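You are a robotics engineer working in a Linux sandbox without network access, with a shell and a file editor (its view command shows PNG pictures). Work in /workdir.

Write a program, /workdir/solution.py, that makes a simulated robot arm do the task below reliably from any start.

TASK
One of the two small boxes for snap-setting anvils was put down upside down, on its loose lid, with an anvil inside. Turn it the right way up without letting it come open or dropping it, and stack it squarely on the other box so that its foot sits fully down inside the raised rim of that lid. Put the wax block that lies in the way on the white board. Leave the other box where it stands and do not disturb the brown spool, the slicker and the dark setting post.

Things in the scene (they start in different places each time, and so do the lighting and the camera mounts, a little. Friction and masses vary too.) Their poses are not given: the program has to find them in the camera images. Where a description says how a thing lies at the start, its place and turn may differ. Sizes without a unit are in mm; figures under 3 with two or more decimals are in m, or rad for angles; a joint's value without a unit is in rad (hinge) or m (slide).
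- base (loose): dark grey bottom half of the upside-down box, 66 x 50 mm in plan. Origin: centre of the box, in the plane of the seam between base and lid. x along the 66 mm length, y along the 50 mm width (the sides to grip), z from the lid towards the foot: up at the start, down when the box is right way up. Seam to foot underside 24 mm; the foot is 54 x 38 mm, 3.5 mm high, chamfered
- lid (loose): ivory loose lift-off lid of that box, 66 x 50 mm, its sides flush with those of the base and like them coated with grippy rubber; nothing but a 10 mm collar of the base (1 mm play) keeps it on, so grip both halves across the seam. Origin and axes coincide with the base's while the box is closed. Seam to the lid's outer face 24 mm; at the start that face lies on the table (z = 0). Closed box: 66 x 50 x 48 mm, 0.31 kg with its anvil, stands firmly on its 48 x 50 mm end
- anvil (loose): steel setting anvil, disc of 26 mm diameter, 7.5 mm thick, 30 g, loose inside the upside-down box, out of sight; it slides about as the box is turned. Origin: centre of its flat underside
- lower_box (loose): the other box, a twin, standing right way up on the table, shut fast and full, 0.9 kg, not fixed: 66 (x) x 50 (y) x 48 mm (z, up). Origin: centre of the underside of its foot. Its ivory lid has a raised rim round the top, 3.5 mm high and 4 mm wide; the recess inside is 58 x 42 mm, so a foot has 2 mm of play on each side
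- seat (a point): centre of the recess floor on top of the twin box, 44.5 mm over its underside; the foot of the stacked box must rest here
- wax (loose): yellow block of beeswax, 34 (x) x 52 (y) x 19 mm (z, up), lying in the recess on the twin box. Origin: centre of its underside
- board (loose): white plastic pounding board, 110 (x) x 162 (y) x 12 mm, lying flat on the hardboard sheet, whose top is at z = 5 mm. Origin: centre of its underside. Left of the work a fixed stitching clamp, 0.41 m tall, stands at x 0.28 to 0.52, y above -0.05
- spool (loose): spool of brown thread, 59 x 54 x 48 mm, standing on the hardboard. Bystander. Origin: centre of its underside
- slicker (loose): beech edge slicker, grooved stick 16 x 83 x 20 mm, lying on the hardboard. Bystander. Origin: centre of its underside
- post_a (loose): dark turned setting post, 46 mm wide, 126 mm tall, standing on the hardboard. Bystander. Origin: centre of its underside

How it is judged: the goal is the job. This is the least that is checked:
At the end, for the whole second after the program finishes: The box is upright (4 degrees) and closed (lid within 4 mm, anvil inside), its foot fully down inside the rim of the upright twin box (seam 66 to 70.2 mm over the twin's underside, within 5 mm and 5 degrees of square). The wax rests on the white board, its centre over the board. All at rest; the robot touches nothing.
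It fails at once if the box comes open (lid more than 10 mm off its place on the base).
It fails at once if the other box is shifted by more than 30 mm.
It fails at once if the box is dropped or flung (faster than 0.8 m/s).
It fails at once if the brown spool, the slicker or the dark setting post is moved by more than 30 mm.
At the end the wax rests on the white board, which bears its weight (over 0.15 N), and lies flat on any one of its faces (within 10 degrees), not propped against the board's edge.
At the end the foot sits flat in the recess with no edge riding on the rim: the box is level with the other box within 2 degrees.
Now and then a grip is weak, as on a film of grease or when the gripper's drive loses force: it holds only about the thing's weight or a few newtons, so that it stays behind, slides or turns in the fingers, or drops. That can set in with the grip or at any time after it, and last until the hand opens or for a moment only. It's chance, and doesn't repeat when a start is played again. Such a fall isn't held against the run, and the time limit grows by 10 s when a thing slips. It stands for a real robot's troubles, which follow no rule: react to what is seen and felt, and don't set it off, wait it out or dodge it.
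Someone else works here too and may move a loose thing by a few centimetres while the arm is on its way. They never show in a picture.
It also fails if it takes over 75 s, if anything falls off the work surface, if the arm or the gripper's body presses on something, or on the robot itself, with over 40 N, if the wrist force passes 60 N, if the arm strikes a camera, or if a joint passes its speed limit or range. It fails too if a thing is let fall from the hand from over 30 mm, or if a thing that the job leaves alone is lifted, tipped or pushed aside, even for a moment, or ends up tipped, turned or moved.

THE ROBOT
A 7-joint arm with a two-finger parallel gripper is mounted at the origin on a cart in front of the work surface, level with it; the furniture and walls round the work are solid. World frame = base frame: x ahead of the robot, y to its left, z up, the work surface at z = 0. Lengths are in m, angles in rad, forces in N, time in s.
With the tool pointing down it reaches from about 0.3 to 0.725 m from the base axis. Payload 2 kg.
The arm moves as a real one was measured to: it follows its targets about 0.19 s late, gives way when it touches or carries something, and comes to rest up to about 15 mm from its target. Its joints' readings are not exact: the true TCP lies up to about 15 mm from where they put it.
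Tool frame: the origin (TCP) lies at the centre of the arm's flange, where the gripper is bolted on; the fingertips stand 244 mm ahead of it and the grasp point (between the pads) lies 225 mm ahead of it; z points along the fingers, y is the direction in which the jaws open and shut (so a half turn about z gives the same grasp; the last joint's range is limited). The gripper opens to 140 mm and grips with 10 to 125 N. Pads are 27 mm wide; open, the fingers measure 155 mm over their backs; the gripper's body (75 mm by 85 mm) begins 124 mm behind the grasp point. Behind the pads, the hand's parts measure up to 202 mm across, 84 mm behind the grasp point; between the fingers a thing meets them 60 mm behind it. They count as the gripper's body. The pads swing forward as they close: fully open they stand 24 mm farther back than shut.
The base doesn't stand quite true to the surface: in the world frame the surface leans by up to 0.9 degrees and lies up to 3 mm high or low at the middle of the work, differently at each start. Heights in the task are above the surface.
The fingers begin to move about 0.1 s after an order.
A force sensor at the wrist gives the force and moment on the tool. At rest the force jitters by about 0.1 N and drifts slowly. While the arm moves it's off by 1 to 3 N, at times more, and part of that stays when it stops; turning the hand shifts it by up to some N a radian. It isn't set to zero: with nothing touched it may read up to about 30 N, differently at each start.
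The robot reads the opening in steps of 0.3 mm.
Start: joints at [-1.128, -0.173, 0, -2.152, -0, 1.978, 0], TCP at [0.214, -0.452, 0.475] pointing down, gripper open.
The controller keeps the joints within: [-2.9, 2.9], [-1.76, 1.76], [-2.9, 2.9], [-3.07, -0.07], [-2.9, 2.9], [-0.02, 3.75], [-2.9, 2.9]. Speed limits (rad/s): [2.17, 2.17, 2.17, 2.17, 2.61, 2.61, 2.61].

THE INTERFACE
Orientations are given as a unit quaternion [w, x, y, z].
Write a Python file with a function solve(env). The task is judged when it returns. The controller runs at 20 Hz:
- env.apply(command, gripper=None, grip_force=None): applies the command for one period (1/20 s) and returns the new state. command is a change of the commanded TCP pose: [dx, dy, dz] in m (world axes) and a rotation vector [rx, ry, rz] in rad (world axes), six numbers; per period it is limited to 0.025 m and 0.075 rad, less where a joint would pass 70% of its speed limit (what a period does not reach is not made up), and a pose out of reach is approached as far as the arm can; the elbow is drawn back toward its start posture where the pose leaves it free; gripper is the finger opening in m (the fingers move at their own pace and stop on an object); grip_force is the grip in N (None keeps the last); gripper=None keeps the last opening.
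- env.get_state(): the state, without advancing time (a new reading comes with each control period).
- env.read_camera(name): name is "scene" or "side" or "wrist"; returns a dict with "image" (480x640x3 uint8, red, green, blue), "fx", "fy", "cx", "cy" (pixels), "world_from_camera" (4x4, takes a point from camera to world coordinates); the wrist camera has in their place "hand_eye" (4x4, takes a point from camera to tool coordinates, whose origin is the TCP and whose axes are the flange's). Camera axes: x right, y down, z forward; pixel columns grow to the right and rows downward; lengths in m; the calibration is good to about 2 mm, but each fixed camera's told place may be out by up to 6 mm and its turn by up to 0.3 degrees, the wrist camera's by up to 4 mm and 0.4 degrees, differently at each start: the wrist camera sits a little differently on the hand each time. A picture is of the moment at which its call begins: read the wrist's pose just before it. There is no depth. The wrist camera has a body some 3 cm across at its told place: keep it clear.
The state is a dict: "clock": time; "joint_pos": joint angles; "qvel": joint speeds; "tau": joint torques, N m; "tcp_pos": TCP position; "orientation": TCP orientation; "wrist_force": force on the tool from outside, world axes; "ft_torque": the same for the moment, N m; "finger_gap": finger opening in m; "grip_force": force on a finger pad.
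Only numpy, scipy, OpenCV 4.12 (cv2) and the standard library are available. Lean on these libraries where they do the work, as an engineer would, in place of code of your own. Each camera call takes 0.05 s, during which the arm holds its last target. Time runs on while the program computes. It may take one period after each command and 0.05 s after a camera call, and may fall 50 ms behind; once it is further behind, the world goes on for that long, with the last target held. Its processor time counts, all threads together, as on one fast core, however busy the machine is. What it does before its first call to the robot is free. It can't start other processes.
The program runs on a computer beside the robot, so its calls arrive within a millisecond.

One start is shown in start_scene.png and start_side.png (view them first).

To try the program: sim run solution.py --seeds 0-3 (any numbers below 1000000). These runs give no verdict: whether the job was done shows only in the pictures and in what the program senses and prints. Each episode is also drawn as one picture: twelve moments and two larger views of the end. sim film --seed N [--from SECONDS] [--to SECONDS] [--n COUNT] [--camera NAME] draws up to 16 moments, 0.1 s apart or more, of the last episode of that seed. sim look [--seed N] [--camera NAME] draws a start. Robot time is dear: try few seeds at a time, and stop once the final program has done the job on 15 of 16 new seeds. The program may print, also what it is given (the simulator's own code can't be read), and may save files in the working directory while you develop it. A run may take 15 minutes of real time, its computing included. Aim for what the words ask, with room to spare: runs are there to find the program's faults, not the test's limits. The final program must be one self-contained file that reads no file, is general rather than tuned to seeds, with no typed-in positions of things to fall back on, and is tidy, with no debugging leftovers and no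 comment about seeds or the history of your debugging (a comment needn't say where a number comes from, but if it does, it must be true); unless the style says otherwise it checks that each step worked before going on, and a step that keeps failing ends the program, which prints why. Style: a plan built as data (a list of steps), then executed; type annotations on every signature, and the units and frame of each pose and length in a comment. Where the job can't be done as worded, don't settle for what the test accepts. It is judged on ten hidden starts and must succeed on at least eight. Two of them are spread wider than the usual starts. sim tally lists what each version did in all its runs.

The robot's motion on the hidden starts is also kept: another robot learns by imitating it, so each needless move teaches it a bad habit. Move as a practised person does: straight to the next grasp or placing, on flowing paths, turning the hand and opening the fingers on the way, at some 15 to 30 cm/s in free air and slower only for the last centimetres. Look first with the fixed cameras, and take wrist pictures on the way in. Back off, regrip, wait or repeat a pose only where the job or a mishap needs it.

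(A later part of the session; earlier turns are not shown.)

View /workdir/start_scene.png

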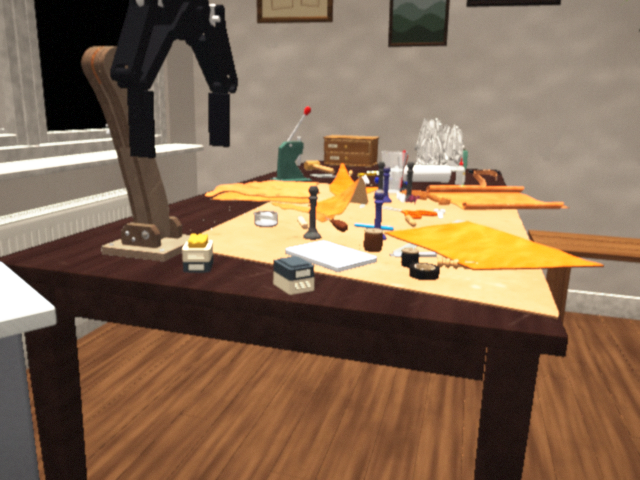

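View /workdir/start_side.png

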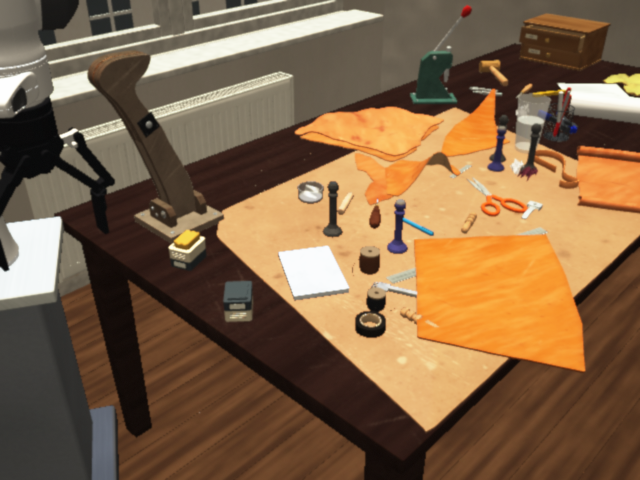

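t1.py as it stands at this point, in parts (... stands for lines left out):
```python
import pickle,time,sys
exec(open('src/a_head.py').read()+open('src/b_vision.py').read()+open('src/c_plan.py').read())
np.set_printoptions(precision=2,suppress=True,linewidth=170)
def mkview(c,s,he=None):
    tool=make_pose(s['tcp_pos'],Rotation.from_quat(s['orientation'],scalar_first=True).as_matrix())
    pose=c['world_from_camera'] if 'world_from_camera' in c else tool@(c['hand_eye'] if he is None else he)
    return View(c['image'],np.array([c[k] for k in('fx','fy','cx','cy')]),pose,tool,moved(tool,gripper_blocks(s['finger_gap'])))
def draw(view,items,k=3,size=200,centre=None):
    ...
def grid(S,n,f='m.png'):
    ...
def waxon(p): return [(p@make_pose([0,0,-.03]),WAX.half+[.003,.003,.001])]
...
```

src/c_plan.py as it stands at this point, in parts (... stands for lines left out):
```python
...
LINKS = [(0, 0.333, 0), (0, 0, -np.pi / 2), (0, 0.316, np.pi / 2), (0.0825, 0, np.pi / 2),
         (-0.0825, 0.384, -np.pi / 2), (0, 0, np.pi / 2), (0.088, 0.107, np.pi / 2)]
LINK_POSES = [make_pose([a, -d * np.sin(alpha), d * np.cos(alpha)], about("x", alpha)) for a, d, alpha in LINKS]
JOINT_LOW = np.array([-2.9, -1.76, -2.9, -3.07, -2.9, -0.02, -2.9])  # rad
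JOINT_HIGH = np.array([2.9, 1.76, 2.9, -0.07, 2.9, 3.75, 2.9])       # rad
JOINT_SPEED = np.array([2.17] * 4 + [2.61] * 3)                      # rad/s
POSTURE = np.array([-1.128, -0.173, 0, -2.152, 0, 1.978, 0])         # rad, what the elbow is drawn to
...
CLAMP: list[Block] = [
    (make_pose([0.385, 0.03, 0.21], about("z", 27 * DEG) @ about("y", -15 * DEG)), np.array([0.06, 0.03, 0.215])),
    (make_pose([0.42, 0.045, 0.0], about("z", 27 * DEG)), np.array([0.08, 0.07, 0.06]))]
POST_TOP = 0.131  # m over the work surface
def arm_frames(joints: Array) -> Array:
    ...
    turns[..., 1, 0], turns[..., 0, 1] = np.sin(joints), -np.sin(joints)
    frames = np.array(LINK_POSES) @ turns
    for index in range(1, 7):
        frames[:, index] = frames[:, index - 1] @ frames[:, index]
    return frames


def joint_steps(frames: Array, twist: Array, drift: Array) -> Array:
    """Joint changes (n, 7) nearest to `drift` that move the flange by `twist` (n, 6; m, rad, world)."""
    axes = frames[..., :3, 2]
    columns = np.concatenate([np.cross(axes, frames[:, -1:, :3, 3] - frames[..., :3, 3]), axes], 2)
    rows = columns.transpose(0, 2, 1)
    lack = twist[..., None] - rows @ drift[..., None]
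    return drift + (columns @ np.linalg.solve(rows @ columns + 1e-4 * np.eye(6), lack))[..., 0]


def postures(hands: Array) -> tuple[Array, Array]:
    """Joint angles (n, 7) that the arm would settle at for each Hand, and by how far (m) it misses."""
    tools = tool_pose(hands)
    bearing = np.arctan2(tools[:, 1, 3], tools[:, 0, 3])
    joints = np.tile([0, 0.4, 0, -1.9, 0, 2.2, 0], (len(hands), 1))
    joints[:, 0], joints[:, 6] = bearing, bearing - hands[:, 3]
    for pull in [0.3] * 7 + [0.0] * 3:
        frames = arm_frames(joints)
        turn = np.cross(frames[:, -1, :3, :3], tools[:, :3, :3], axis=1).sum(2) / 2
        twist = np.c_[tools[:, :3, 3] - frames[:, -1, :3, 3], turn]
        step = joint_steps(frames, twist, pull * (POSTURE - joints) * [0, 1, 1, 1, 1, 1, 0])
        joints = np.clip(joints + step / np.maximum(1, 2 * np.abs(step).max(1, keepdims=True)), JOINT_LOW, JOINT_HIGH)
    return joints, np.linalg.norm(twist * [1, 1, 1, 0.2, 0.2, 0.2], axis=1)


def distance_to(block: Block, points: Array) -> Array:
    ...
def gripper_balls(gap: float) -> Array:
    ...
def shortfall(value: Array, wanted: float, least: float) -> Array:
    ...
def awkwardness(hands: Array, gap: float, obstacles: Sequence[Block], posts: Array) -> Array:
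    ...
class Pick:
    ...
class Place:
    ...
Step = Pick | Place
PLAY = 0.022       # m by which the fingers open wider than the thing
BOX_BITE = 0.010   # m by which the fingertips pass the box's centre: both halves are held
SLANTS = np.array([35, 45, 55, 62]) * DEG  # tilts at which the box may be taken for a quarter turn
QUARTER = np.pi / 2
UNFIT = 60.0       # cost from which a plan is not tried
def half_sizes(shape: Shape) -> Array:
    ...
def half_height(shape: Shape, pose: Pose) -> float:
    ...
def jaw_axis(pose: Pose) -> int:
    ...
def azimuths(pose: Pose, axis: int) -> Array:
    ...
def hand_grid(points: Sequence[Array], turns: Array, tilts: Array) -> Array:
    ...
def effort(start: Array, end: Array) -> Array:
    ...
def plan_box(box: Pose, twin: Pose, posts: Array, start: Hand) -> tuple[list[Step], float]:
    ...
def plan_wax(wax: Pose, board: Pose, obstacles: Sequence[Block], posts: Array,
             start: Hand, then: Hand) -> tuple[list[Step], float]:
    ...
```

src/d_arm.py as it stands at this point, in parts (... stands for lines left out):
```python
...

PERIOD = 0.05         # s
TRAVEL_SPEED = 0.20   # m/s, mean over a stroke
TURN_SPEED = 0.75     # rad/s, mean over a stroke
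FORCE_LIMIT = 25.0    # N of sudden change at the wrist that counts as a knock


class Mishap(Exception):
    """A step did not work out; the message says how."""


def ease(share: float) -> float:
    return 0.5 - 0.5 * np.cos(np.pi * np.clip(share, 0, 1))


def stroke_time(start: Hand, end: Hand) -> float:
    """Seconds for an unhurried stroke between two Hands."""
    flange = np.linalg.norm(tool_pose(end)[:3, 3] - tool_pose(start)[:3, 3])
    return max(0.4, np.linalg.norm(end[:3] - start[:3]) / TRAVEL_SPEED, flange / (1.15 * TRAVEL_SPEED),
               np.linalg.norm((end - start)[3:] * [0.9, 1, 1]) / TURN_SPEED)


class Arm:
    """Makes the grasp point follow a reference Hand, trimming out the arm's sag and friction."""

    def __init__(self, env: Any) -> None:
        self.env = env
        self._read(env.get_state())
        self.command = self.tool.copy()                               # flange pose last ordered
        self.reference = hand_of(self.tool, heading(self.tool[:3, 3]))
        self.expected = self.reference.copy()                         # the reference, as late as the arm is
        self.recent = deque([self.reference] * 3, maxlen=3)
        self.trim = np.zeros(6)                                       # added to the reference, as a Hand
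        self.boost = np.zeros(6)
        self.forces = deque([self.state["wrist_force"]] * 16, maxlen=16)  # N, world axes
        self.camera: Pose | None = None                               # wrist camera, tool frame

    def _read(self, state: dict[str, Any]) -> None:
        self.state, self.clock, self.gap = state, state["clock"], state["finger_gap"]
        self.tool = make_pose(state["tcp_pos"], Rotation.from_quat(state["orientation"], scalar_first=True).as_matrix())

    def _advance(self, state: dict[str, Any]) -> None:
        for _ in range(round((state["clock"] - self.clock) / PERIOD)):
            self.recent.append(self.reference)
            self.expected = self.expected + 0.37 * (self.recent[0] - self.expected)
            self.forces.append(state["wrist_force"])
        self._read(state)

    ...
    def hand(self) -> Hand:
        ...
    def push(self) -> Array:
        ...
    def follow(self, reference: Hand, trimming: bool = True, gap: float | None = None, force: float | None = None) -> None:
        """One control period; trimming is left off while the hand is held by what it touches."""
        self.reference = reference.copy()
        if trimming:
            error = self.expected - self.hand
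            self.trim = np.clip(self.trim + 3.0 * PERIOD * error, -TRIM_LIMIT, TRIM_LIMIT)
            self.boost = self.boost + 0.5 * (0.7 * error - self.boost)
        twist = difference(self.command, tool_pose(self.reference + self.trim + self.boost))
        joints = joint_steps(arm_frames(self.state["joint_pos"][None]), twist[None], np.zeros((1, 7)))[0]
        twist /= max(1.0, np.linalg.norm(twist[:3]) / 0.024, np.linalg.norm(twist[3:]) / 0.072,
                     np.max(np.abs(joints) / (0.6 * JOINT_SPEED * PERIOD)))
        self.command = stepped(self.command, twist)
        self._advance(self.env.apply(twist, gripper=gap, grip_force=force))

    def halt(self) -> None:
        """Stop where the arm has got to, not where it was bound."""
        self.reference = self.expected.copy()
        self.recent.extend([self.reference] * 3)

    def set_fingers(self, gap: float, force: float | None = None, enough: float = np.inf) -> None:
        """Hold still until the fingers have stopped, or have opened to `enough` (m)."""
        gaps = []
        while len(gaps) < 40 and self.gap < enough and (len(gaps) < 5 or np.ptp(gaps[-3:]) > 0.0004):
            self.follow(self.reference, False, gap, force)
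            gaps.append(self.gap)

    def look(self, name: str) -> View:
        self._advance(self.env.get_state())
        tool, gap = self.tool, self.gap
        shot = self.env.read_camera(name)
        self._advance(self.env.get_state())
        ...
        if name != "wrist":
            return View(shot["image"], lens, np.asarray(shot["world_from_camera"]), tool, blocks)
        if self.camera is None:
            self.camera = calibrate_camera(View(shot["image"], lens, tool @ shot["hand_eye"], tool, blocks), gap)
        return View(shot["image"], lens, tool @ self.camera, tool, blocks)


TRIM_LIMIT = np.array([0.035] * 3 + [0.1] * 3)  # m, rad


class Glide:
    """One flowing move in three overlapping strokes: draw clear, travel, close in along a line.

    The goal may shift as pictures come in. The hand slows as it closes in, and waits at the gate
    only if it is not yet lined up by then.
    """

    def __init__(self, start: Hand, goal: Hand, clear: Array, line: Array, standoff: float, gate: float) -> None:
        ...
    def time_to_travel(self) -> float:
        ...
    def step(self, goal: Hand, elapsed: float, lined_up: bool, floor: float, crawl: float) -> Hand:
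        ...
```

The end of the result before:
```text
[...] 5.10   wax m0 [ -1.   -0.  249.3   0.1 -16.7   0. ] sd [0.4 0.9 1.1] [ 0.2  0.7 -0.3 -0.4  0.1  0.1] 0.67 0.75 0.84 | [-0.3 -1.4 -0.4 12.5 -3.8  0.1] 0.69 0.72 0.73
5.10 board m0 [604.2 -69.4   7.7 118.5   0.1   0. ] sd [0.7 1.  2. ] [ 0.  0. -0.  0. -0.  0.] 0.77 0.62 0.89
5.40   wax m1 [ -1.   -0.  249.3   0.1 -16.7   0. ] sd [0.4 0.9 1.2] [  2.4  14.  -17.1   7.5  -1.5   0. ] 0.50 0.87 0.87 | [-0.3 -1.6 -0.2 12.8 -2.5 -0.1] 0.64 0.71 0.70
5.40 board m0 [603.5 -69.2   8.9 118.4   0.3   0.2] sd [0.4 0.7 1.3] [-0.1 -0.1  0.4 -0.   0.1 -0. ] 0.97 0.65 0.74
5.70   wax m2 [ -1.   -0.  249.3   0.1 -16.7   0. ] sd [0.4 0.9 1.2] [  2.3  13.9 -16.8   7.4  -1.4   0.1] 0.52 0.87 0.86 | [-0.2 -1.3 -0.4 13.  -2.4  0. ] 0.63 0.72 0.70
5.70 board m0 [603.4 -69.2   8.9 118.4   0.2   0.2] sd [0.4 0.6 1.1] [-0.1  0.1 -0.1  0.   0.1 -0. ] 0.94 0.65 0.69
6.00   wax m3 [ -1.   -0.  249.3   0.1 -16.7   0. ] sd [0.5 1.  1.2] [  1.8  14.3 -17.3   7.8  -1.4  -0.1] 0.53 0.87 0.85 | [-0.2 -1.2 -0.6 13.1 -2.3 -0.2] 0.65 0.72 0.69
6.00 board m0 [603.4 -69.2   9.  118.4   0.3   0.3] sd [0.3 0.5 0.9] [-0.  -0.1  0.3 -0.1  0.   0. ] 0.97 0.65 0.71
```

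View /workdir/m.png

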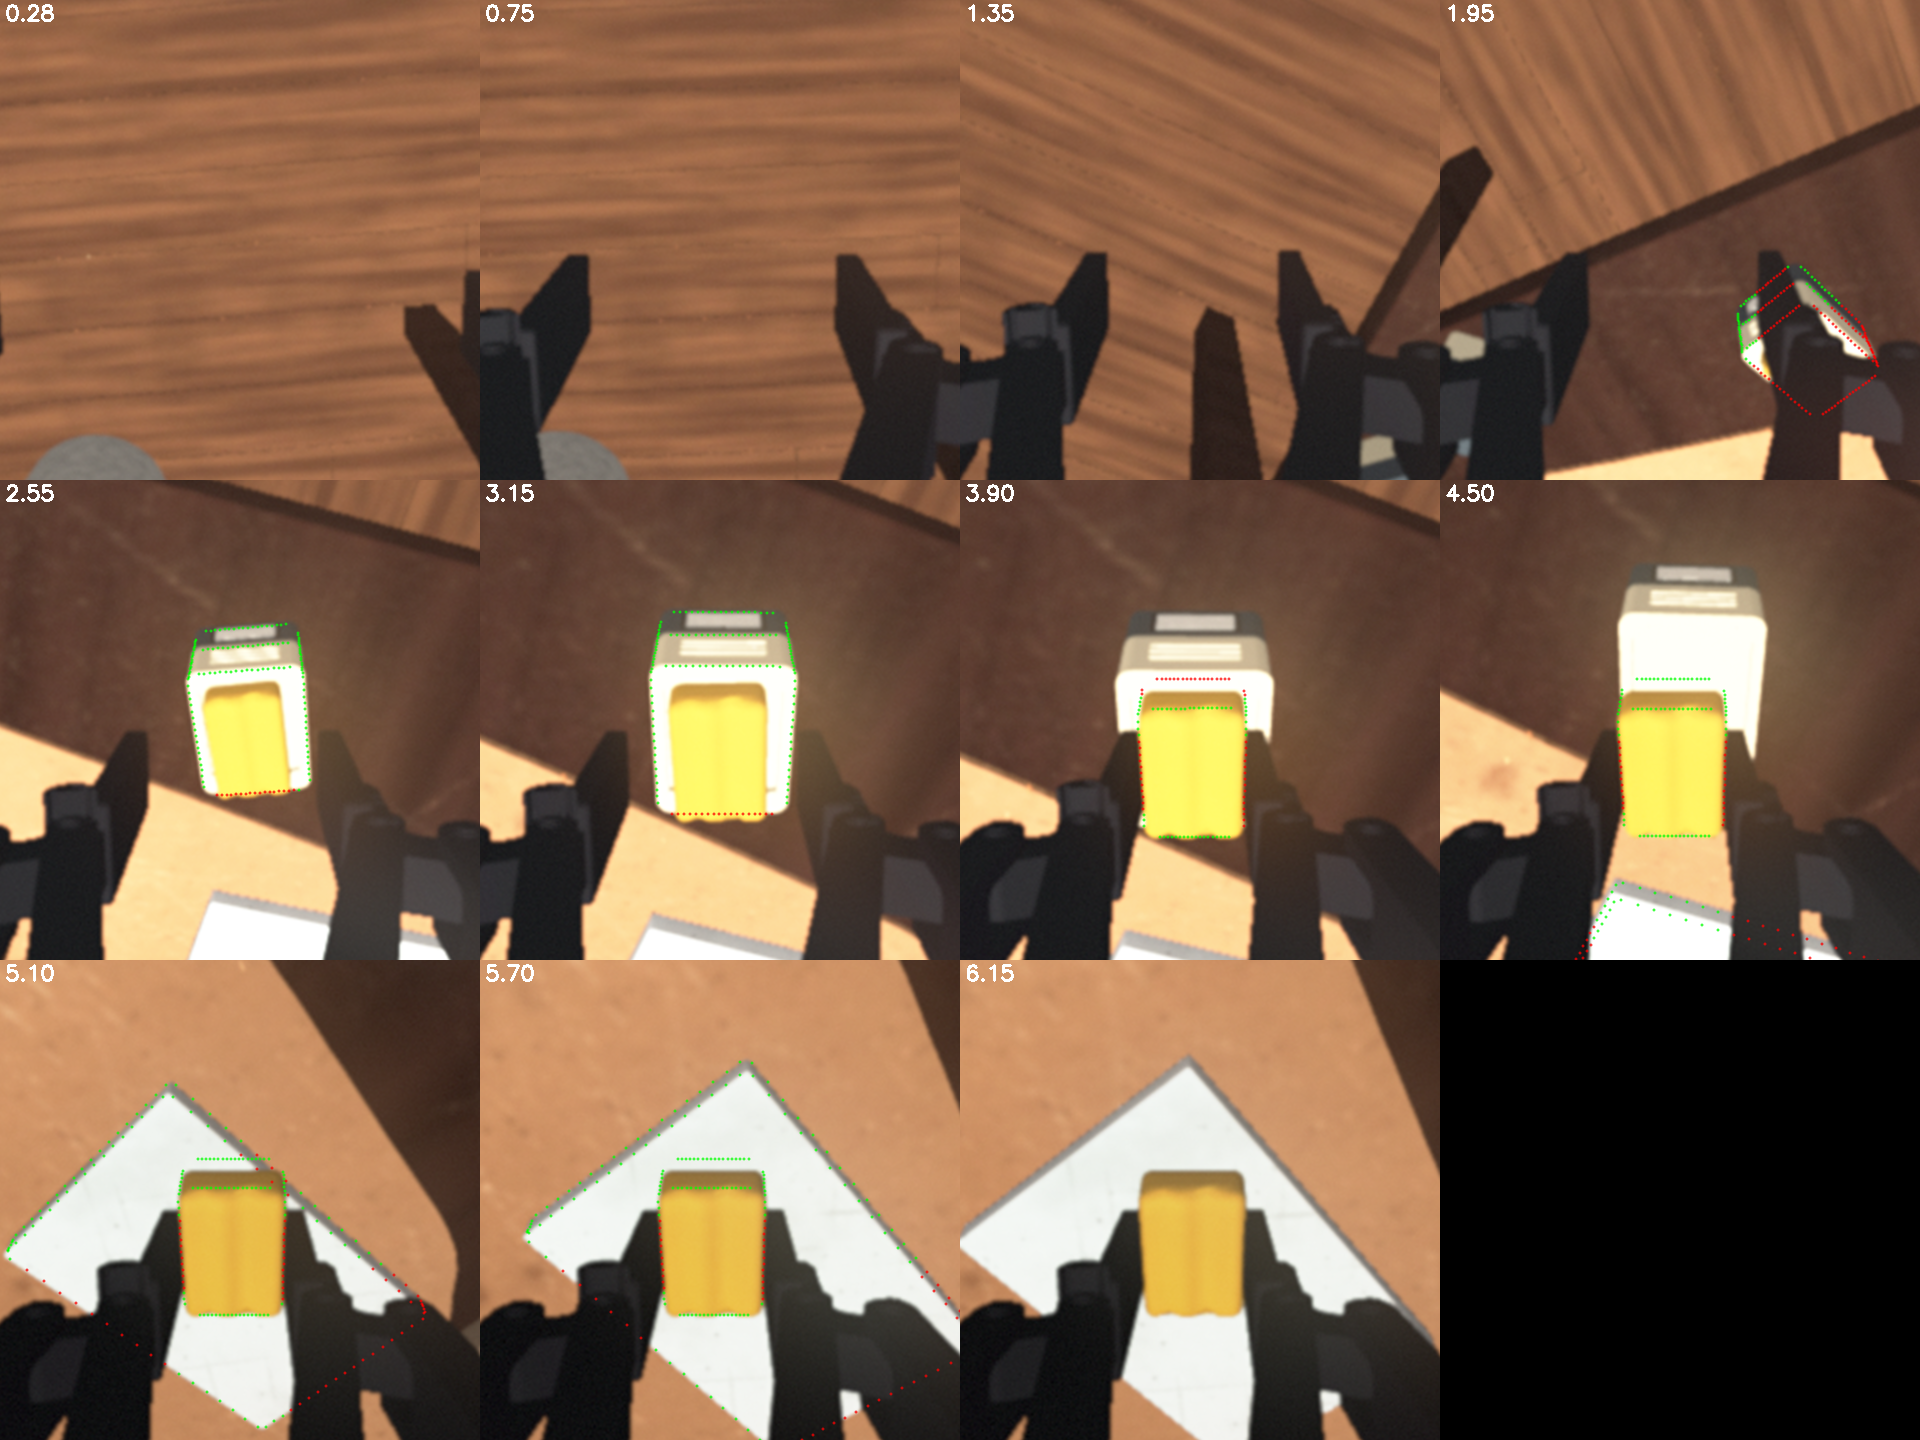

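```bash
cd /workdir; cat > id.py <<'E'
from t1 import *
from scipy.optimize import least_squares
log,pics=pickle.load(open('d/p1.pkl','rb'))
t=np.array([s['clock'] for s in log]);tt=np.arange(t[0],t[-1]+.01,.05);idx=np.searchsorted(t,tt+.01)-1
C=[make_pose(log[i]['cp'],log[i]['cR']) for i in idx];k=np.round((t-t[0])/.05).astype(int)
Q=np.array([s['joint_pos'] for s in log]);QD=np.array([s['qvel'] for s in log])
from scipy.signal import savgol_filter
Qs=np.array([np.interp(tt,t,Q[:,j]) for j in range(7)]).T
V=savgol_filter(Qs,5,2,1,.05,axis=0)[k];A=savgol_filter(Qs,7,3,2,.05,axis=0)[k]
F=arm_frames(Q);ax=F[...,:3,2];G=F[:,-1,:3,3]+.225*F[:,-1,:3,2];J=np.concatenate([np.cross(ax,G[:,None]-F[...,:3,3]),ax*.2],2).transpose(0,2,1)
g=make_pose([0,0,.225])
np.set_printoptions(precision=3)
for d in (0,1,2):
  E=np.array([difference(F[i,-1]@g,C[max(k[i]-d,0)]@g)*[1,1,1,.2,.2,.2] for i in range(len(k))])
  for w in (.002,.005,.015):
   for leak in (0,.03,.1):
    S=np.zeros_like(Qs)
    for i in range(1,len(Qs)):
        dq=Qs[i]-Qs[i-1];S[i]=(S[i-1]+(np.sign(dq)-S[i-1])*(1-np.exp(-np.abs(dq)/w*3)))*(1-leak*(np.abs(dq)<2e-4))
    S=S[k];X=np.concatenate([J*V[:,None],J*S[:,None],J*A[:,None]],2).reshape(-1,21)
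    c=np.linalg.lstsq(X,E.ravel(),rcond=None)[0];r=(E.ravel()-X@c).reshape(-1,6)
    print(d,w,leak,'rms',r.std(0)*1e3,'lag',c[:7],'db',c[7:14],'acc',c[14:] if leak==0 else '')
for i in range(85,135,2): print('%.2f'%t[i],Q[i],QD[i],log[i]['tau'])
L=pickle.load(open('d/run0.pkl','rb'));W=[p for p in pics if p['name']=='wrist']
def z(im,x,y): return cv2.resize(im[y:y+100,x:x+100,::-1],None,fx=6,fy=6,interpolation=cv2.INTER_CUBIC)
grid([z(L['pics'][-1]['image'],255,210),z(W[24]['image'],65,140),z(L['pics'][-3]['image'],230,200)],3)
E
python3 id.py
```

View /workdir/m.png

```text
0 0.002 0 rms [2.31  2.188 2.798 2.242 2.124 1.479] lag [0.182 0.203 0.183 0.225 0.206 0.168 0.206] db [0.001 0.002 0.001 0.003 0.014 0.01  0.012] acc [0.014 0.017 0.013 0.016 0.005 0.004 0.009]
0 0.002 0.03 rms [2.294 2.213 2.742 2.215 2.035 1.422] lag [0.181 0.203 0.177 0.22  0.203 0.162 0.204] db [0.001 0.002 0.001 0.003 0.016 0.012 0.013] acc 
0 0.002 0.1 rms [2.305 2.261 2.719 2.249 1.947 1.376] lag [0.18  0.206 0.17  0.217 0.202 0.155 0.203] db [0.002 0.001 0.003 0.004 0.017 0.014 0.014] acc 
0 0.005 0 rms [2.334 2.217 2.823 2.265 2.177 1.512] lag [0.183 0.203 0.185 0.226 0.206 0.169 0.207] db [0.001 0.002 0.    0.003 0.013 0.01  0.011] acc [0.015 0.017 0.014 0.017 0.005 0.005 0.009]
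0 0.005 0.03 rms [2.309 2.244 2.762 2.228 2.079 1.437] lag [0.181 0.203 0.179 0.221 0.203 0.162 0.204] db [0.001 0.002 0.001 0.003 0.016 0.012 0.013] acc 
0 0.005 0.1 rms [2.311 2.293 2.74  2.254 1.979 1.388] lag [0.18  0.207 0.171 0.217 0.202 0.154 0.202] db [0.001 0.001 0.002 0.004 0.017 0.014 0.015] acc 
0 0.015 0 rms [2.378 2.269 2.879 2.316 2.29  1.578] lag [0.185 0.202 0.189 0.227 0.208 0.171 0.21 ] db [0.001 0.002 0.    0.003 0.013 0.01  0.009] acc [0.015 0.018 0.014 0.019 0.006 0.006 0.01 ]
0 0.015 0.03 rms [2.335 2.294 2.806 2.26  2.176 1.466] lag [0.183 0.203 0.182 0.221 0.203 0.163 0.205] db [0.001 0.002 0.001 0.003 0.016 0.012 0.012] acc 
0 0.015 0.1 rms [2.32  2.342 2.776 2.266 2.05  1.407] lag [0.18  0.207 0.172 0.217 0.201 0.153 0.202] db [0.001 0.001 0.002 0.004 0.018 0.014 0.015] acc 
1 0.002 0 rms [2.159 2.004 2.446 1.972 1.811 1.392] lag [0.129 0.154 0.125 0.168 0.152 0.113 0.152] db [0.001 0.002 0.001 0.004 0.014 0.011 0.012] acc [0.01  0.012 0.009 0.01  0.    0.002 0.004]
1 0.002 0.03 rms [2.146 2.01  2.375 1.974 1.719 1.358] lag [0.128 0.155 0.119 0.163 0.15  0.107 0.15 ] db [0.001 0.002 0.002 0.004 0.015 0.013 0.013] acc 
1 0.002 0.1 rms [2.181 2.029 2.349 2.054 1.649 1.346] lag [0.127 0.158 0.113 0.159 0.149 0.1   0.149] db [0.001 0.001 0.003 0.004 0.016 0.015 0.014] acc 
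1 0.005 0 rms [2.17  2.037 2.475 1.995 1.869 1.416] lag [0.13  0.154 0.127 0.169 0.152 0.114 0.152] db [0.001 0.002 0.001 0.003 0.014 0.011 0.012] acc [0.011 0.012 0.01  0.011 0.001 0.002 0.004]
1 0.005 0.03 rms [2.149 2.04  2.395 1.987 1.762 1.366] lag [0.128 0.154 0.121 0.163 0.149 0.107 0.149] db [0.001 0.002 0.002 0.004 0.016 0.013 0.013] acc 
1 0.005 0.1 rms [2.177 2.054 2.368 2.06  1.675 1.355] lag [0.127 0.158 0.113 0.159 0.148 0.099 0.148] db [0.001 0.001 0.003 0.004 0.017 0.015 0.015] acc 
1 0.015 0 rms [2.201 2.1   2.536 2.054 2.004 1.473] lag [0.132 0.153 0.131 0.17  0.153 0.116 0.155] db [0.    0.002 0.    0.004 0.013 0.011 0.01 ] acc [0.012 0.013 0.01  0.013 0.001 0.004 0.005]
1 0.015 0.03 rms [2.157 2.099 2.439 2.024 1.87  1.381] lag [0.13  0.154 0.124 0.163 0.149 0.107 0.15 ] db [0.001 0.002 0.001 0.004 0.016 0.013 0.013] acc 
1 0.015 0.1 rms [2.17  2.106 2.402 2.076 1.744 1.365] lag [0.127 0.158 0.114 0.159 0.147 0.098 0.148] db [0.001 0.001 0.003 0.005 0.018 0.015 0.015] acc 
2 0.002 0 rms [2.127 1.969 2.211 1.793 1.61  1.263] lag [0.082 0.109 0.077 0.115 0.102 0.062 0.102] db [0.001 0.002 0.001 0.004 0.014 0.012 0.012] acc [ 0.007  0.007  0.005  0.004 -0.004 -0.001 -0.001]
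2 0.002 0.03 rms [2.114 1.963 2.125 1.817 1.517 1.234] lag [0.081 0.109 0.071 0.109 0.099 0.056 0.101] db [0.001 0.002 0.002 0.005 0.016 0.013 0.013] acc 
2 0.002 0.1 rms [2.16  1.964 2.101 1.936 1.469 1.234] lag [0.081 0.113 0.065 0.106 0.099 0.049 0.1  ] db [0.001 0.001 0.003 0.005 0.017 0.016 0.014] acc 
2 0.005 0 rms [2.145 2.004 2.242 1.817 1.667 1.293] lag [0.083 0.108 0.079 0.116 0.102 0.063 0.102] db [0.001 0.002 0.001 0.004 0.014 0.012 0.012] acc [ 0.007  0.008  0.005  0.005 -0.004  0.    -0.   ]
2 0.005 0.03 rms [2.123 1.994 2.144 1.83  1.555 1.244] lag [0.081 0.109 0.073 0.109 0.099 0.056 0.1  ] db [0.001 0.002 0.002 0.005 0.016 0.013 0.013] acc 
2 0.005 0.1 rms [2.163 1.988 2.117 1.944 1.489 1.244] lag [0.081 0.113 0.065 0.105 0.098 0.048 0.099] db [0.001 0.001 0.003 0.005 0.017 0.016 0.015] acc 
2 0.015 0 rms [2.177 2.077 2.307 1.888 1.816 1.368] lag [0.085 0.108 0.083 0.117 0.103 0.065 0.105] db [0.    0.002 0.    0.004 0.014 0.012 0.01 ] acc [ 0.008  0.009  0.005  0.008 -0.003  0.002  0.001]
2 0.015 0.03 rms [2.131 2.064 2.188 1.875 1.666 1.267] lag [0.083 0.108 0.076 0.109 0.098 0.056 0.101] db [0.    0.002 0.001 0.005 0.017 0.014 0.013] acc 
2 0.015 0.1 rms [2.16  2.051 2.152 1.966 1.551 1.256] lag [0.081 0.113 0.067 0.105 0.097 0.047 0.099] db [0.001 0.001 0.003 0.005 0.018 0.016 0.015] acc 
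4.85 [-0.638  0.083  0.15  -2.242  0.019  2.308  1.555] [ 0.     0.002 -0.109  0.001  0.379 -0.001 -0.315] [ -1.638 -31.117  -1.758  21.367   1.81    3.062  -0.5  ]
4.95 [-0.64   0.083  0.135 -2.242  0.075  2.308  1.504] [-0.055 -0.001 -0.166  0.001  0.73   0.    -0.698] [ -3.038 -30.73   -2.163  21.295   1.771   2.481  -0.45 ]
5.05 [-0.652  0.083  0.119 -2.242  0.16   2.308  1.42 ] [-0.188  0.015 -0.157  0.002  0.946 -0.017 -0.961] [ -2.971 -29.896  -2.179  21.146   1.637   1.451  -0.423]
5.15 [-0.677  0.086  0.103 -2.242  0.26   2.294  1.316] [-0.295  0.053 -0.154  0.025  1.028 -0.271 -1.095] [ -2.322 -29.783  -1.609  22.108   1.596   1.292  -0.372]
5.25 [-0.71   0.095  0.088 -2.234  0.362  2.255  1.205] [-0.36   0.14  -0.151  0.126  1.    -0.485 -1.094] [ -1.457 -29.904  -0.885  22.266   1.529   1.185  -0.372]
5.35 [-0.747  0.114  0.074 -2.217  0.458  2.2    1.1  ] [-0.393  0.233 -0.125  0.215  0.901 -0.608 -1.001] [ -0.757 -30.357  -0.214  21.931   1.506   0.972  -0.339]
5.45 [-0.787  0.141  0.063 -2.192  0.542  2.136  1.007] [-0.395  0.316 -0.089  0.272  0.759 -0.643 -0.848] [ -0.325 -31.231   0.242  21.639   1.507   0.682  -0.323]
5.55 [-0.825  0.176  0.057 -2.163  0.61   2.073  0.93 ] [-0.369  0.368 -0.045  0.293  0.6   -0.605 -0.681] [  0.078 -32.597   0.626  21.446   1.585   0.447  -0.277]
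5.65 [-0.86   0.213  0.054 -2.135  0.662  2.017  0.871] [-0.325  0.374 -0.002  0.279  0.441 -0.508 -0.51 ] [  0.433 -34.335   1.015  21.412   1.676   0.248  -0.31 ]
5.75 [-0.888  0.248  0.054 -2.109  0.699  1.973  0.828] [-0.232  0.328  0.001  0.234  0.29  -0.359 -0.344] [  0.754 -36.198   1.751  21.464   1.679   0.071  -0.332]
5.85 [-0.906  0.277  0.054 -2.089  0.72   1.946  0.802] [-0.123  0.228 -0.     0.157  0.142 -0.175 -0.182] [  1.093 -37.647   2.613  21.574   1.747  -0.078  -0.288]
5.95 [-0.914  0.293  0.055 -2.077  0.729  1.936  0.79 ] [-0.04   0.111  0.018  0.086  0.049 -0.05  -0.056] [  0.591 -37.944   2.737  21.514   1.806  -0.179  -0.338]
6.05 [-0.916  0.3    0.058 -2.071  0.731  1.933  0.788] [-0.011  0.025  0.047  0.036  0.005 -0.001  0.   ] [ -0.366 -37.375   1.925  21.358   1.868  -0.17   -0.326]
6.15 [-0.917  0.3    0.063 -2.068  0.732  1.933  0.788] [-0.01   0.     0.05   0.021 -0.001 -0.001  0.001] [ -1.013 -36.792   1.358  21.121   1.808  -0.088  -0.245]
6.25 [-0.918  0.3    0.067 -2.067  0.732  1.933  0.788] [-0.022  0.002  0.044  0.008 -0.    -0.002  0.001] [ -1.238 -36.745   1.226  21.073   1.775  -0.048  -0.21 ]
6.35 [-0.921  0.3    0.071 -2.066  0.732  1.933  0.788] [-0.034  0.002  0.04   0.001 -0.    -0.    -0.001] [ -1.094 -36.769   1.39   21.184   1.686  -0.089  -0.227]
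6.60 [-0.929  0.3    0.077 -2.066  0.732  1.933  0.788] [-0.012  0.001  0.01   0.     0.001  0.    -0.   ] [ -0.709 -36.79    1.789  21.189   1.639  -0.048  -0.217]
6.70 [-0.93   0.3    0.079 -2.066  0.732  1.933  0.788] [-0.01   0.002  0.019  0.004 -0.001 -0.    -0.001] [ -0.379 -37.475   2.029  21.34    1.263   0.303  -0.153]
6.80 [-0.93   0.3    0.081 -2.065  0.732  1.933  0.788] [-0.002  0.     0.038  0.015  0.001  0.002 -0.002] [  0.144 -38.695   2.136  21.457   0.591   1.065   0.17 ]
6.90 [-0.93   0.299  0.087 -2.065  0.73   1.936  0.79 ] [ 0.001 -0.039  0.073  0.    -0.086  0.101  0.075] [  1.187 -39.679   2.334  21.472  -0.032   1.569   0.379]
7.00 [-0.928  0.292  0.095 -2.065  0.713  1.954  0.806] [ 0.071 -0.094  0.07  -0.001 -0.24   0.241  0.242] [  2.175 -39.806   2.948  20.782   0.005   1.6     0.37 ]
7.10 [-0.916  0.28   0.101 -2.065  0.683  1.983  0.838] [ 0.169 -0.16   0.055 -0.025 -0.354  0.344  0.388] [  2.349 -39.359   3.071  20.065  -0.067   1.632   0.381]
7.20 [-0.895  0.261  0.106 -2.071  0.642  2.022  0.882] [ 0.248 -0.222  0.054 -0.093 -0.464  0.422  0.508] [  2.042 -38.504   2.815  20.001  -0.125   1.861   0.375]
7.30 [-0.867  0.237  0.111 -2.083  0.59   2.067  0.939] [ 0.303 -0.258  0.053 -0.147 -0.577  0.461  0.626] [  1.509 -37.553   2.345  20.187  -0.193   2.048   0.411]
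7.40 [-0.835  0.211  0.117 -2.099  0.526  2.113  1.007] [ 0.338 -0.262  0.051 -0.17  -0.699  0.464  0.74 ] [  1.179 -36.504   1.899  20.333  -0.257   2.313   0.411]
```

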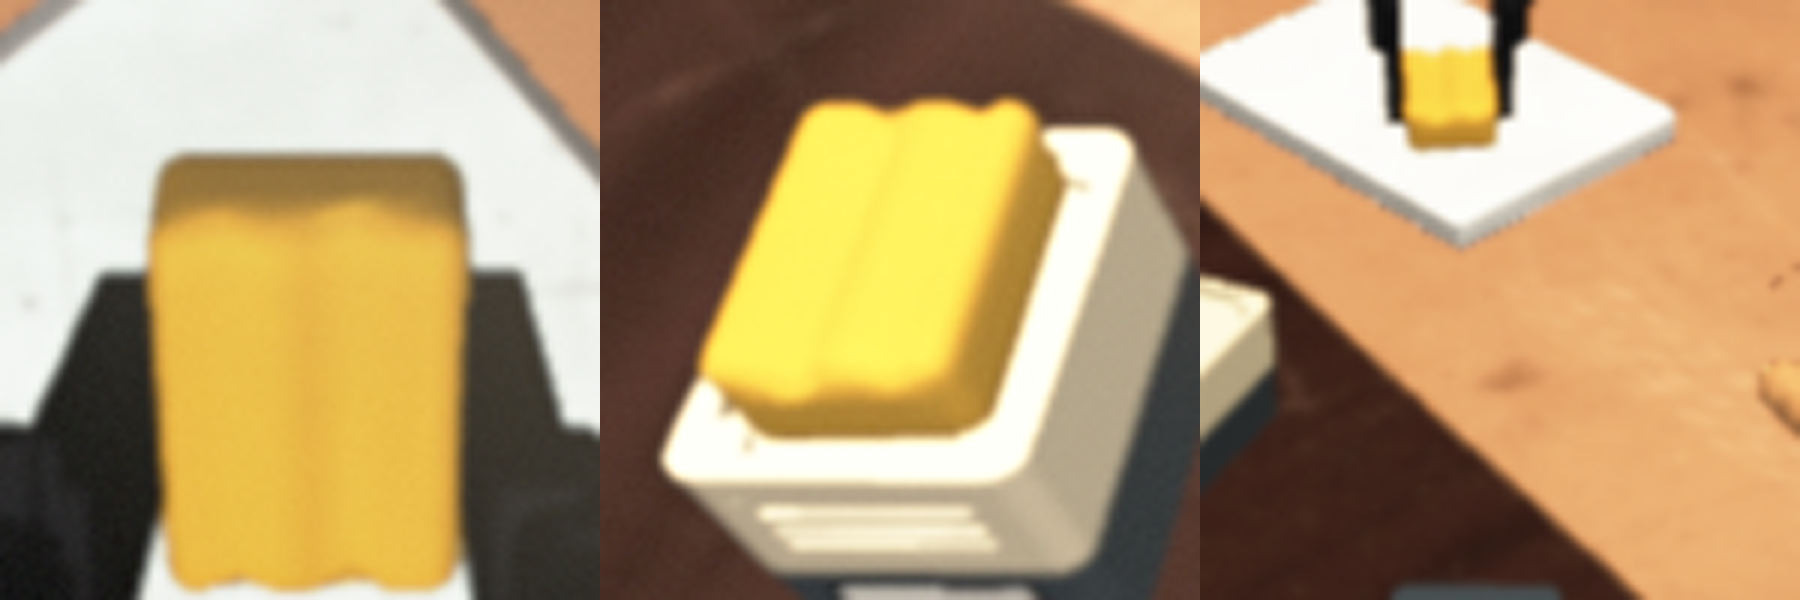

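```bash
cd /workdir; cat > id2.py <<'E'
from t1 import *
from scipy.optimize import least_squares
np.set_printoptions(precision=3)
GP=make_pose([0,0,.225])
def jac(q):
    F=arm_frames(q[None])[0];ax=F[:,:3,2];return F[-1],np.c_[np.cross(ax,F[-1,:3,3]-F[:,:3,3]),ax].T,F
MASS=[3,2,2.5,2.5,2.5,1.6,2.0]
class Fake:
    def __init__(s,p,load=0):
        s.p=p;s.q=POSTURE.astype(float).copy();s.v=np.zeros(7);s.qc=s.q.copy();s.cmd=jac(s.q)[0];s.h=[s.q.copy()]*6;s.t=0;s.load=load;s.gap=.07
    def get_state(s):
        T=jac(s.q)[0];return dict(clock=s.t,tcp_pos=T[:3,3],orientation=Rotation.from_matrix(T[:3,:3]).as_quat(scalar_first=True),finger_gap=s.gap,joint_pos=s.q.copy(),wrist_force=np.zeros(3))
    def apply(s,c,gripper=None,grip_force=None):
        s.cmd=stepped(s.cmd,np.array(c))
        for k in (.04,0):
            F=arm_frames(s.qc[None]);s.qc=s.qc+joint_steps(F,difference(F[0,-1],s.cmd)[None],(k*(POSTURE-s.qc)*[0,1,1,1,1,1,0])[None])[0]
        return s.tick()
    def tick(s):
        s.h=s.h[1:]+[s.qc.copy()];p=s.p;T,J,F=jac(s.q)
        K=np.diag([40,30,50,25,35,25,10.])*p[0]+J.T@np.diag([p[1]*500]*3+[15*p[2]]*3)@J
        D=np.diag([4,6,5,5,3,2,1.])*p[3]+J.T@np.diag([37*p[4]]*3+[2*p[5]]*3)@J
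        M=np.eye(7)*.1*p[6]
        for i in range(2,7):
            Ji=np.cross(F[:i+1,:3,2],F[i,:3,3]-F[:i+1,:3,3]).T;M[:i+1,:i+1]+=MASS[i]*p[7]*Ji.T@Ji
        ext=J.T@np.r_[0,0,-s.load,np.cross(.225*T[:3,2],[0,0,-s.load])]
        dt=.0125;f=np.abs(p[9:16]);A=M+dt*D+dt*dt*K
        for k in range(4):
            x=4+(k+1)/4-p[8]*20;i=min(int(x),4);qc=s.h[i]+(x-i)*(s.h[i+1]-s.h[i])
            b=M@s.v+dt*(K@(qc-s.q)+ext);v=s.v
            for _ in range(3): v=np.linalg.solve(A+np.diag(dt*f/(np.abs(v)+.001+ (.02 if _==0 else 0))),b)
            s.v=v;s.q=s.q+dt*v
        s.t+=.05;return s.get_state()
if __name__=='__main__':
    log,pics=pickle.load(open('d/p1.pkl','rb'))
    def res(p):
        e=Fake(p);e.t=log[0]['clock']-.05;R=[]
        for s in log:
            while s['clock']-e.t>.07:e.tick()
            e.apply(difference(e.cmd,make_pose(s['cp'],s['cR'])));R.append(difference(jac(e.q)[0]@GP,jac(s['joint_pos'])[0]@GP)*[1,1,1,.2,.2,.2])
        return np.array(R).ravel()*1e3
    p0=np.array([1,1,1,1,1,1,1,1,.07,1,1,1,1,.8,.6,.35]);print(res(p0).reshape(-1,6).std(0))
    r=least_squares(lambda p:np.r_[res(p),3*(p-p0)],p0,diff_step=.02,max_nfev=14,bounds=(.01,5),x_scale=p0);print(r.x,res(r.x).reshape(-1,6).std(0));np.save('d/plant.npy',r.x)
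E
time python3 id2.py
```

```text
[1.325 1.276 1.219 1.357 0.894 0.836]
[0.945 0.91  1.051 1.048 1.199 1.101 0.671 1.089 0.067 0.66  0.823 0.499 1.004 1.054 0.737 0.421] [0.944 0.776 0.965 0.57  0.561 0.449]

real	1m20.086s
user	1m21.877s
sys	0m0.214s
```

```bash
cd /workdir; python3 - <<'E'
s=open('src/c_plan.py').read()
a=s.index('def joint_steps');b=s.index('def postures')
s=s[:a]+'''def jacobians(frames: Array) -> Array:
    """Flange motion (m, rad, world axes) per joint turn: (n, 6, 7)."""
    axes = frames[..., :3, 2]
    return np.concatenate([np.cross(axes, frames[:, -1:, :3, 3] - frames[..., :3, 3]), axes], 2).transpose(0, 2, 1)


def damped_inverse(jacobian: Array) -> Array:
    transposed = np.swapaxes(jacobian, -1, -2)
    return transposed @ np.linalg.inv(jacobian @ transposed + 1e-4 * np.eye(6))


'''+s[b:]
s=s.replace('''        step = joint_steps(frames, twist, pull * (POSTURE - joints) * [0, 1, 1, 1, 1, 1, 0])
''','''        jacobian, drift = jacobians(frames), pull * (POSTURE - joints) * [0, 1, 1, 1, 1, 1, 0]
        step = drift + (damped_inverse(jacobian) @ (twist[..., None] - jacobian @ drift[..., None]))[..., 0]
''')
open('src/c_plan.py','w').write(s)
s=open('src/d_arm.py').read()
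a=s.index('class Arm');b=s.index('    def _read')
s=s[:a]+'''class Arm:
    """Makes the grasp point follow a reference Hand, making up for the arm's friction and sag."""

    def __init__(self, env: Any) -> None:
        self.env = env
        self._read(env.get_state())
        self.reference = hand_of(self.tool, heading(self.tool[:3, 3]))
        self.aimed = self.tool.copy()                    # flange pose of the reference, within the speed limits
        self.recent = deque([self.aimed] * 3, maxlen=3)  # its last values
        self.expected = self.aimed                       # the same, as late as the arm follows
        self.command = self.aimed                        # flange pose last ordered
        self.sag = np.zeros(6)                           # m, rad, world axes: summed flange error
        self.extra = np.zeros(6)                         # m, rad, world axes: all that is added to the aim
        self.sliding = np.zeros(7)                       # which way each joint rubs, -1 to 1
        self.forces = deque([self.state["wrist_force"]] * 16, maxlen=16)  # N, world axes
        self.camera: Pose | None = None                  # wrist camera, tool frame

'''+s[b:]
s=s.replace('''            self.recent.append(self.reference)
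            self.expected = self.expected + 0.37 * (self.recent[0] - self.expected)
''','''            self.recent.append(self.aimed)
            self.expected = stepped(self.expected, G[0] * difference(self.expected, self.recent[0]))
''')
a=s.index('        self.reference = reference.copy()');b=s.index('    def set_fingers')
s=s[:a]+'''        self.reference = reference.copy()
        jacobian = jacobians(arm_frames(self.state["joint_pos"][None]))[0]
        inverse = damped_inverse(jacobian)

        def limited(twist: Array, share: float) -> Array:
            return twist / max(1.0, np.linalg.norm(twist[:3]) / (0.025 * share), np.linalg.norm(twist[3:]) / (0.075 * share),
                               np.max(np.abs(inverse @ twist) / (0.65 * share * JOINT_SPEED * PERIOD)))

        stride = limited(difference(self.aimed, tool_pose(reference)), 0.9)
        self.aimed = stepped(self.aimed, stride)
        if trimming:
            error = difference(self.tool, self.expected)
            calm = 1 / (1 + (np.linalg.norm(difference(self.expected, self.aimed) * [1, 1, 1, 0.3, 0.3, 0.3]) / G[1]) ** 2)
            self.sag = np.clip(self.sag + G[2] * calm * PERIOD * error, -SAG_LIMIT, SAG_LIMIT)
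            wish = inverse @ (stride + G[3] * error)
            self.sliding += (np.sign(wish) - self.sliding) * np.minimum(np.abs(wish) / G[4], G[7])
            stiffness = np.diag(JOINT_STIFFNESS) + jacobian.T * FLANGE_STIFFNESS @ jacobian
            rub = jacobian @ np.linalg.solve(stiffness, G[5] * JOINT_FRICTION * self.sliding)
            self.extra = self.sag + G[6] * error + rub
        twist = limited(difference(self.command, stepped(self.aimed, self.extra)), 0.99)
        self.command = stepped(self.command, twist)
        self._advance(self.env.apply(twist, gripper=gap, grip_force=force))

    def halt(self) -> None:
        """Stop where the arm has got to, not where it was bound."""
        self.reference = hand_of(self.expected, self.reference[3])
        self.recent.extend([self.expected] * 3)

'''+s[b:]
s=s.replace('''TRIM_LIMIT = np.array([0.035] * 3 + [0.1] * 3)  # m, rad


''','')
s=s.replace('''

class Mishap''','''SAG_LIMIT = np.array([0.03] * 3 + [0.08] * 3)  # m, rad
# The arm's give and friction, fitted to its recorded motion.
JOINT_STIFFNESS = np.array([38, 28, 47, 24, 33, 24, 9.5])         # N m / rad
FLANGE_STIFFNESS = np.array([455] * 3 + [15.7] * 3)               # N / m, N m / rad
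JOINT_FRICTION = np.array([0.66, 0.82, 0.5, 1.0, 1.05, 0.74, 0.42])  # N m
G = [0.37, 0.03, 2.0, 0.2, 0.002, 0.8, 0.3, 0.6]


class Mishap''')
open('src/d_arm.py','w').write(s)
s=open('id2.py').read().replace("GP=make","def joint_steps(F,t,d):\n    J=jacobians(F);return d+(damped_inverse(J)@(t[...,None]-J@d[...,None]))[...,0]\nGP=make");open('id2.py','w').write(s)
E
sed -i "s/open('src\/c_plan.py').read())/open('src\/c_plan.py').read()+open('src\/d_arm.py').read())/" t1.py
cat > tune.py <<'E'
from id2 import *
import t1
from multiprocessing import Pool
P=np.load('d/plant.npy')
def H(x,y,z,a,t): return np.array([x,y,z,a*DEG,t*DEG,0])
def run(g,case,verbose=False):
    t1.G[:]=list(g);p=P.copy();p[9:]*=[1,1.2,.8][case];e=Fake(p);a=Arm(e);out=[]
    seq=[[(H(.47,-.25,.075,50,-18),0,.07,0),(H(.6,-.12,.04,80,-18),.04,.05,.3),(H(.53,-.44,.03,73,35),.06,.095,0),(H(.52,-.4,.04,53,-55),.035,.032,3),(H(.52,-.4,.04,53,45),0,0,0),(H(.47,-.25,.075,50,-45),.065,.03,3)],
     [(H(.55,-.45,.075,-101,9),0,.07,0),(H(.62,-.05,.04,-101,18),.04,.05,.3),(H(.45,-.27,.03,-130,62),.06,.095,0),(H(.47,-.31,.04,-130,-28),.035,.032,3),(H(.47,-.31,.04,-130,55),0,0,0),(H(.55,-.45,.075,-101,-35),.065,.03,3)],
     [(H(.5,-.37,.075,-148,9),0,.07,0),(H(.66,-.13,.04,-128,9),.04,.05,.3),(H(.49,-.27,.03,-150,55),.06,.095,0),(H(.49,-.27,.04,-150,-35),.035,.032,3),(H(.49,-.27,.04,-150,55),0,0,0),(H(.5,-.37,.075,-148,-35),.065,.03,3)]][case]
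    for i,(goal,cl,so,load) in enumerate(seq):
        line=UP if load else -tool_pose(goal)[:3,2];gl=Glide(a.reference,goal,cl*UP,line,so,-np.inf);c=a.clock-.05;n=0;E=[];done=0
        while done<5:
            e.load+=np.clip(load-e.load,-1,1);el,c=a.clock-c,a.clock
            g2=goal+np.r_[.003,-.003,0,0,0,0]*np.clip(gl.time_to_travel/1.5,0,1)
            a.follow(gl.step(g2,el,True,0,.02));n+=1
            if n%5==0: e.tick();a._advance(e.get_state())
            d=a.hand-goal;h=d[:3]@line;lat=np.linalg.norm(d[:3]-h*line)
            tr=np.linalg.norm(difference(a.tool@GP,a.expected@GP)[:3]);E.append((h,lat,np.abs(d[3:]).max(),tr,gl.time_to_travel))
            if gl.height<=0 and gl.time_to_travel<0: done+=1
            if verbose and i==verbose: print('%.2f'%a.clock,d*np.r_[[1e3]*3,[1/DEG]*3],'%.1f'%(tr*1e3))
        E=np.array(E);m=E[:,0]<.009 if so else np.arange(len(E))>len(E)-4;m&=E[:,4]<0
        out.append((np.sqrt((E[m,1]**2).mean())*1e3,E[m,2].mean()/DEG,E[:,3].max()*1e3,np.sqrt((E[:,3]**2).mean())*1e3,abs(E[-1,0])*1e3))
        for _ in range(6): a.follow(a.reference,False)
    return np.array(out)
def cost(g):
    o=np.array([run(g,c) for c in range(3)]);return (o[...,0]*[1,.3,1,.3,1,3]).mean()+.5*o[...,1].mean()+.3*o[...,3].mean()+.3*o[...,4].mean()
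if __name__=='__main__':
    g=np.array(t1.G,float);rng=np.random.default_rng(0);print(run(g,0));best=cost(g);print(best)
    with Pool(4) as pool:
        for it in range(14):
            C=[np.minimum(g*np.exp(rng.normal(size=8)*[.06,.4,.3,.4,.4,.12,.4,.2]),[1,1,9,9,1,.95,1,1]) for _ in range(12)];r=pool.map(cost,C)
            if min(r)<best: best=min(r);g=C[np.argmin(r)];print(it,best,g.round(4).tolist(),flush=True)
    for c in range(3): print(run(g,c))
    np.set_printoptions(precision=1);run(g,0,5)
E
export OMP_NUM_THREADS=1 OPENBLAS_NUM_THREADS=1; time python3 tune.py
```

```text
[[ 0.422  0.134  5.39   2.851  0.303]
 [ 2.112  0.183 11.037  5.556  1.336]
 [ 1.21   0.144  7.305  4.281  0.092]
 [ 2.071  0.589  9.731  6.542  1.989]
 [ 2.14   0.496 11.611  6.576  0.141]
 [ 2.828  0.53   8.879  5.461  2.067]]
5.699137541701589
0 5.007904150470819 [0.3797, 0.0396, 1.402, 0.1535, 0.0017, 0.6952, 0.6016, 0.5433]
1 4.802919562581134 [0.413, 0.0628, 0.6896, 0.2509, 0.0019, 0.7315, 0.6979, 0.5866]
3 4.795573132839892 [0.4195, 0.0621, 0.6598, 0.195, 0.002, 0.7686, 0.628, 0.5347]
4 4.773037284062544 [0.4143, 0.0493, 0.7738, 0.202, 0.0037, 0.6739, 0.726, 0.5843]
[[ 0.649  0.173  6.063  2.678  0.938]
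 [ 1.069  0.152 11.673  5.379  0.698]
 [ 0.742  0.108  7.834  3.897  0.247]
 [ 1.275  0.451  9.345  5.771  0.48 ]
 [ 1.309  0.276  9.723  5.113  0.481]
 [ 2.177  0.438  9.813  5.454  1.198]]
[[ 0.657  0.18   9.226  4.43   0.777]
 [ 0.893  0.249 10.361  4.871  0.403]
 [ 1.762  0.167  9.343  4.977  0.715]
 [ 4.349  0.552 11.57   6.619  1.038]
 [ 6.651  0.337 10.275  6.406  1.989]
 [ 1.57   0.467 12.068  5.62   1.266]]
[[ 1.244  0.107  8.17   3.471  1.311]
 [ 1.887  0.198  7.35   4.199  0.68 ]
 [ 0.507  0.058 10.2    4.6    0.966]
 [ 5.7    0.45  12.304  6.831  2.706]
 [ 3.729  1.647  8.227  5.077  3.925]
 [ 5.085  0.534 11.951  6.824  2.453]]
15.95 [  50.8 -152.2  -32.     2.7   90.3   -0.4] 3.8
16.00 [  50.7 -152.1  -32.2    2.8   90.3   -0.4] 3.5
16.05 [  50.6 -151.9  -32.7    2.8   90.3   -0.3] 2.6
16.10 [  50.5 -151.7  -33.     2.9   90.3   -0.2] 1.4
16.20 [  51.  -151.4  -31.9    2.9   90.2   -0.2] 4.8
16.25 [  51.6 -151.5  -29.7    2.9   90.1   -0.3] 7.5
16.30 [  52.1 -151.5  -26.5    2.9   90.1   -0.3] 7.2
16.35 [  52.4 -151.7  -21.1    2.8   90.    -0.3] 9.6
16.40 [  52.6 -151.9  -13.7    2.8   89.9   -0.3] 9.8
16.50 [  54.3 -150.9    4.     2.7   89.1   -0.3] 7.0
16.55 [  56.2 -150.1   12.7    2.6   88.3   -0.5] 6.5
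16.60 [  57.5 -149.4   20.4    2.5   87.5   -0.7] 7.0
16.65 [  57.  -147.2   26.     2.5   86.4   -0.5] 7.6
16.70 [  55.3 -144.5   29.7    2.5   85.    -0.2] 7.2
16.80 [  51.6 -138.6   31.2    2.5   81.6    0.2] 5.4
16.85 [  50.  -136.    30.1    2.5   79.6    0.3] 4.7
16.90 [  48.  -134.3   29.2    2.5   77.9    0.4] 3.6
16.95 [  47.  -130.8   27.2    2.4   75.6    0.4] 4.5
17.00 [  46.4 -125.7   24.9    2.3   72.8    0.5] 6.4
17.10 [  44.1 -115.4   23.6    2.2   66.6    0.7] 7.9
17.15 [  42.  -111.1   24.7    2.1   63.7    0.8] 7.2
17.20 [  38.9 -108.5   27.     2.1   61.3    0.7] 5.2
17.25 [  36.8 -104.    28.7    1.9   58.5    0.7] 4.4
17.30 [ 35.3 -97.6  29.7   1.8  55.3   0.7] 3.8
17.40 [ 32.1 -82.9  30.1   1.6  48.2   0.9] 3.5
17.45 [ 29.7 -76.5  29.9   1.6  44.7   0.9] 3.0
17.50 [ 26.2 -72.9  29.6   1.7  42.1   0.9] 0.9
17.55 [ 23.6 -68.4  29.1   1.5  39.2   0.8] 1.0
17.60 [ 21.7 -62.8  28.5   1.3  36.    0.8] 0.9
17.70 [ 18.8 -52.2  27.8   1.   29.4   0.4] 1.8
17.75 [ 17.3 -48.7  27.2   0.9  26.5   0. ] 4.3
17.80 [ 14.7 -46.8  26.2   0.9  24.2  -0.3] 6.2
17.85 [ 12.3 -42.9  25.5   0.7  21.8  -0.4] 7.2
17.90 [  9.7 -36.2  25.3   0.5  19.   -0. ] 6.3
18.00 [  4.3 -21.7  26.5   0.1  13.    0.8] 4.3
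18.05 [  1.8 -17.   26.5   0.1  10.5   0.8] 5.1
18.10 [ -0.5 -14.4  25.6   0.1   8.6   0.7] 6.4
18.15 [ -1.3 -11.9  24.2   0.1   6.6   0.4] 6.5
18.20 [-1.9 -9.8 21.4  0.2  4.9  0.1] 6.3
18.30 [-3.1 -6.5 13.3  0.1  2.6 -0.1] 5.7
18.35 [-3.4 -4.9  9.1  0.1  1.8  0. ] 6.3
18.40 [-3.5 -3.4  5.5 -0.   1.3  0.1] 7.7
18.45 [-3.3 -2.   2.9 -0.1  1.   0.3] 8.1
18.50 [-2.8 -0.7  1.6 -0.2  0.8  0.4] 7.8
18.60 [-1.3  0.7  1.8 -0.1  0.5  0.3] 4.9
18.65 [-0.6  0.8  2.4 -0.   0.4  0.2] 3.2
18.70 [-0.2  0.7  2.8  0.   0.3  0.1] 2.1
18.75 [-0.1  0.5  3.   0.   0.2  0.1] 0.8
18.80 [-0.1  0.2  3.   0.   0.2  0. ] 0.6
18.90 [-0.5 -0.1  2.3 -0.   0.   0. ] 1.6
18.95 [-0.7 -0.   1.8 -0.  -0.   0.1] 1.5
19.00 [-0.9  0.1  1.2 -0.1 -0.1  0.1] 1.3

real	2m5.986s
user	7m41.992s
sys	0m0.309s
```

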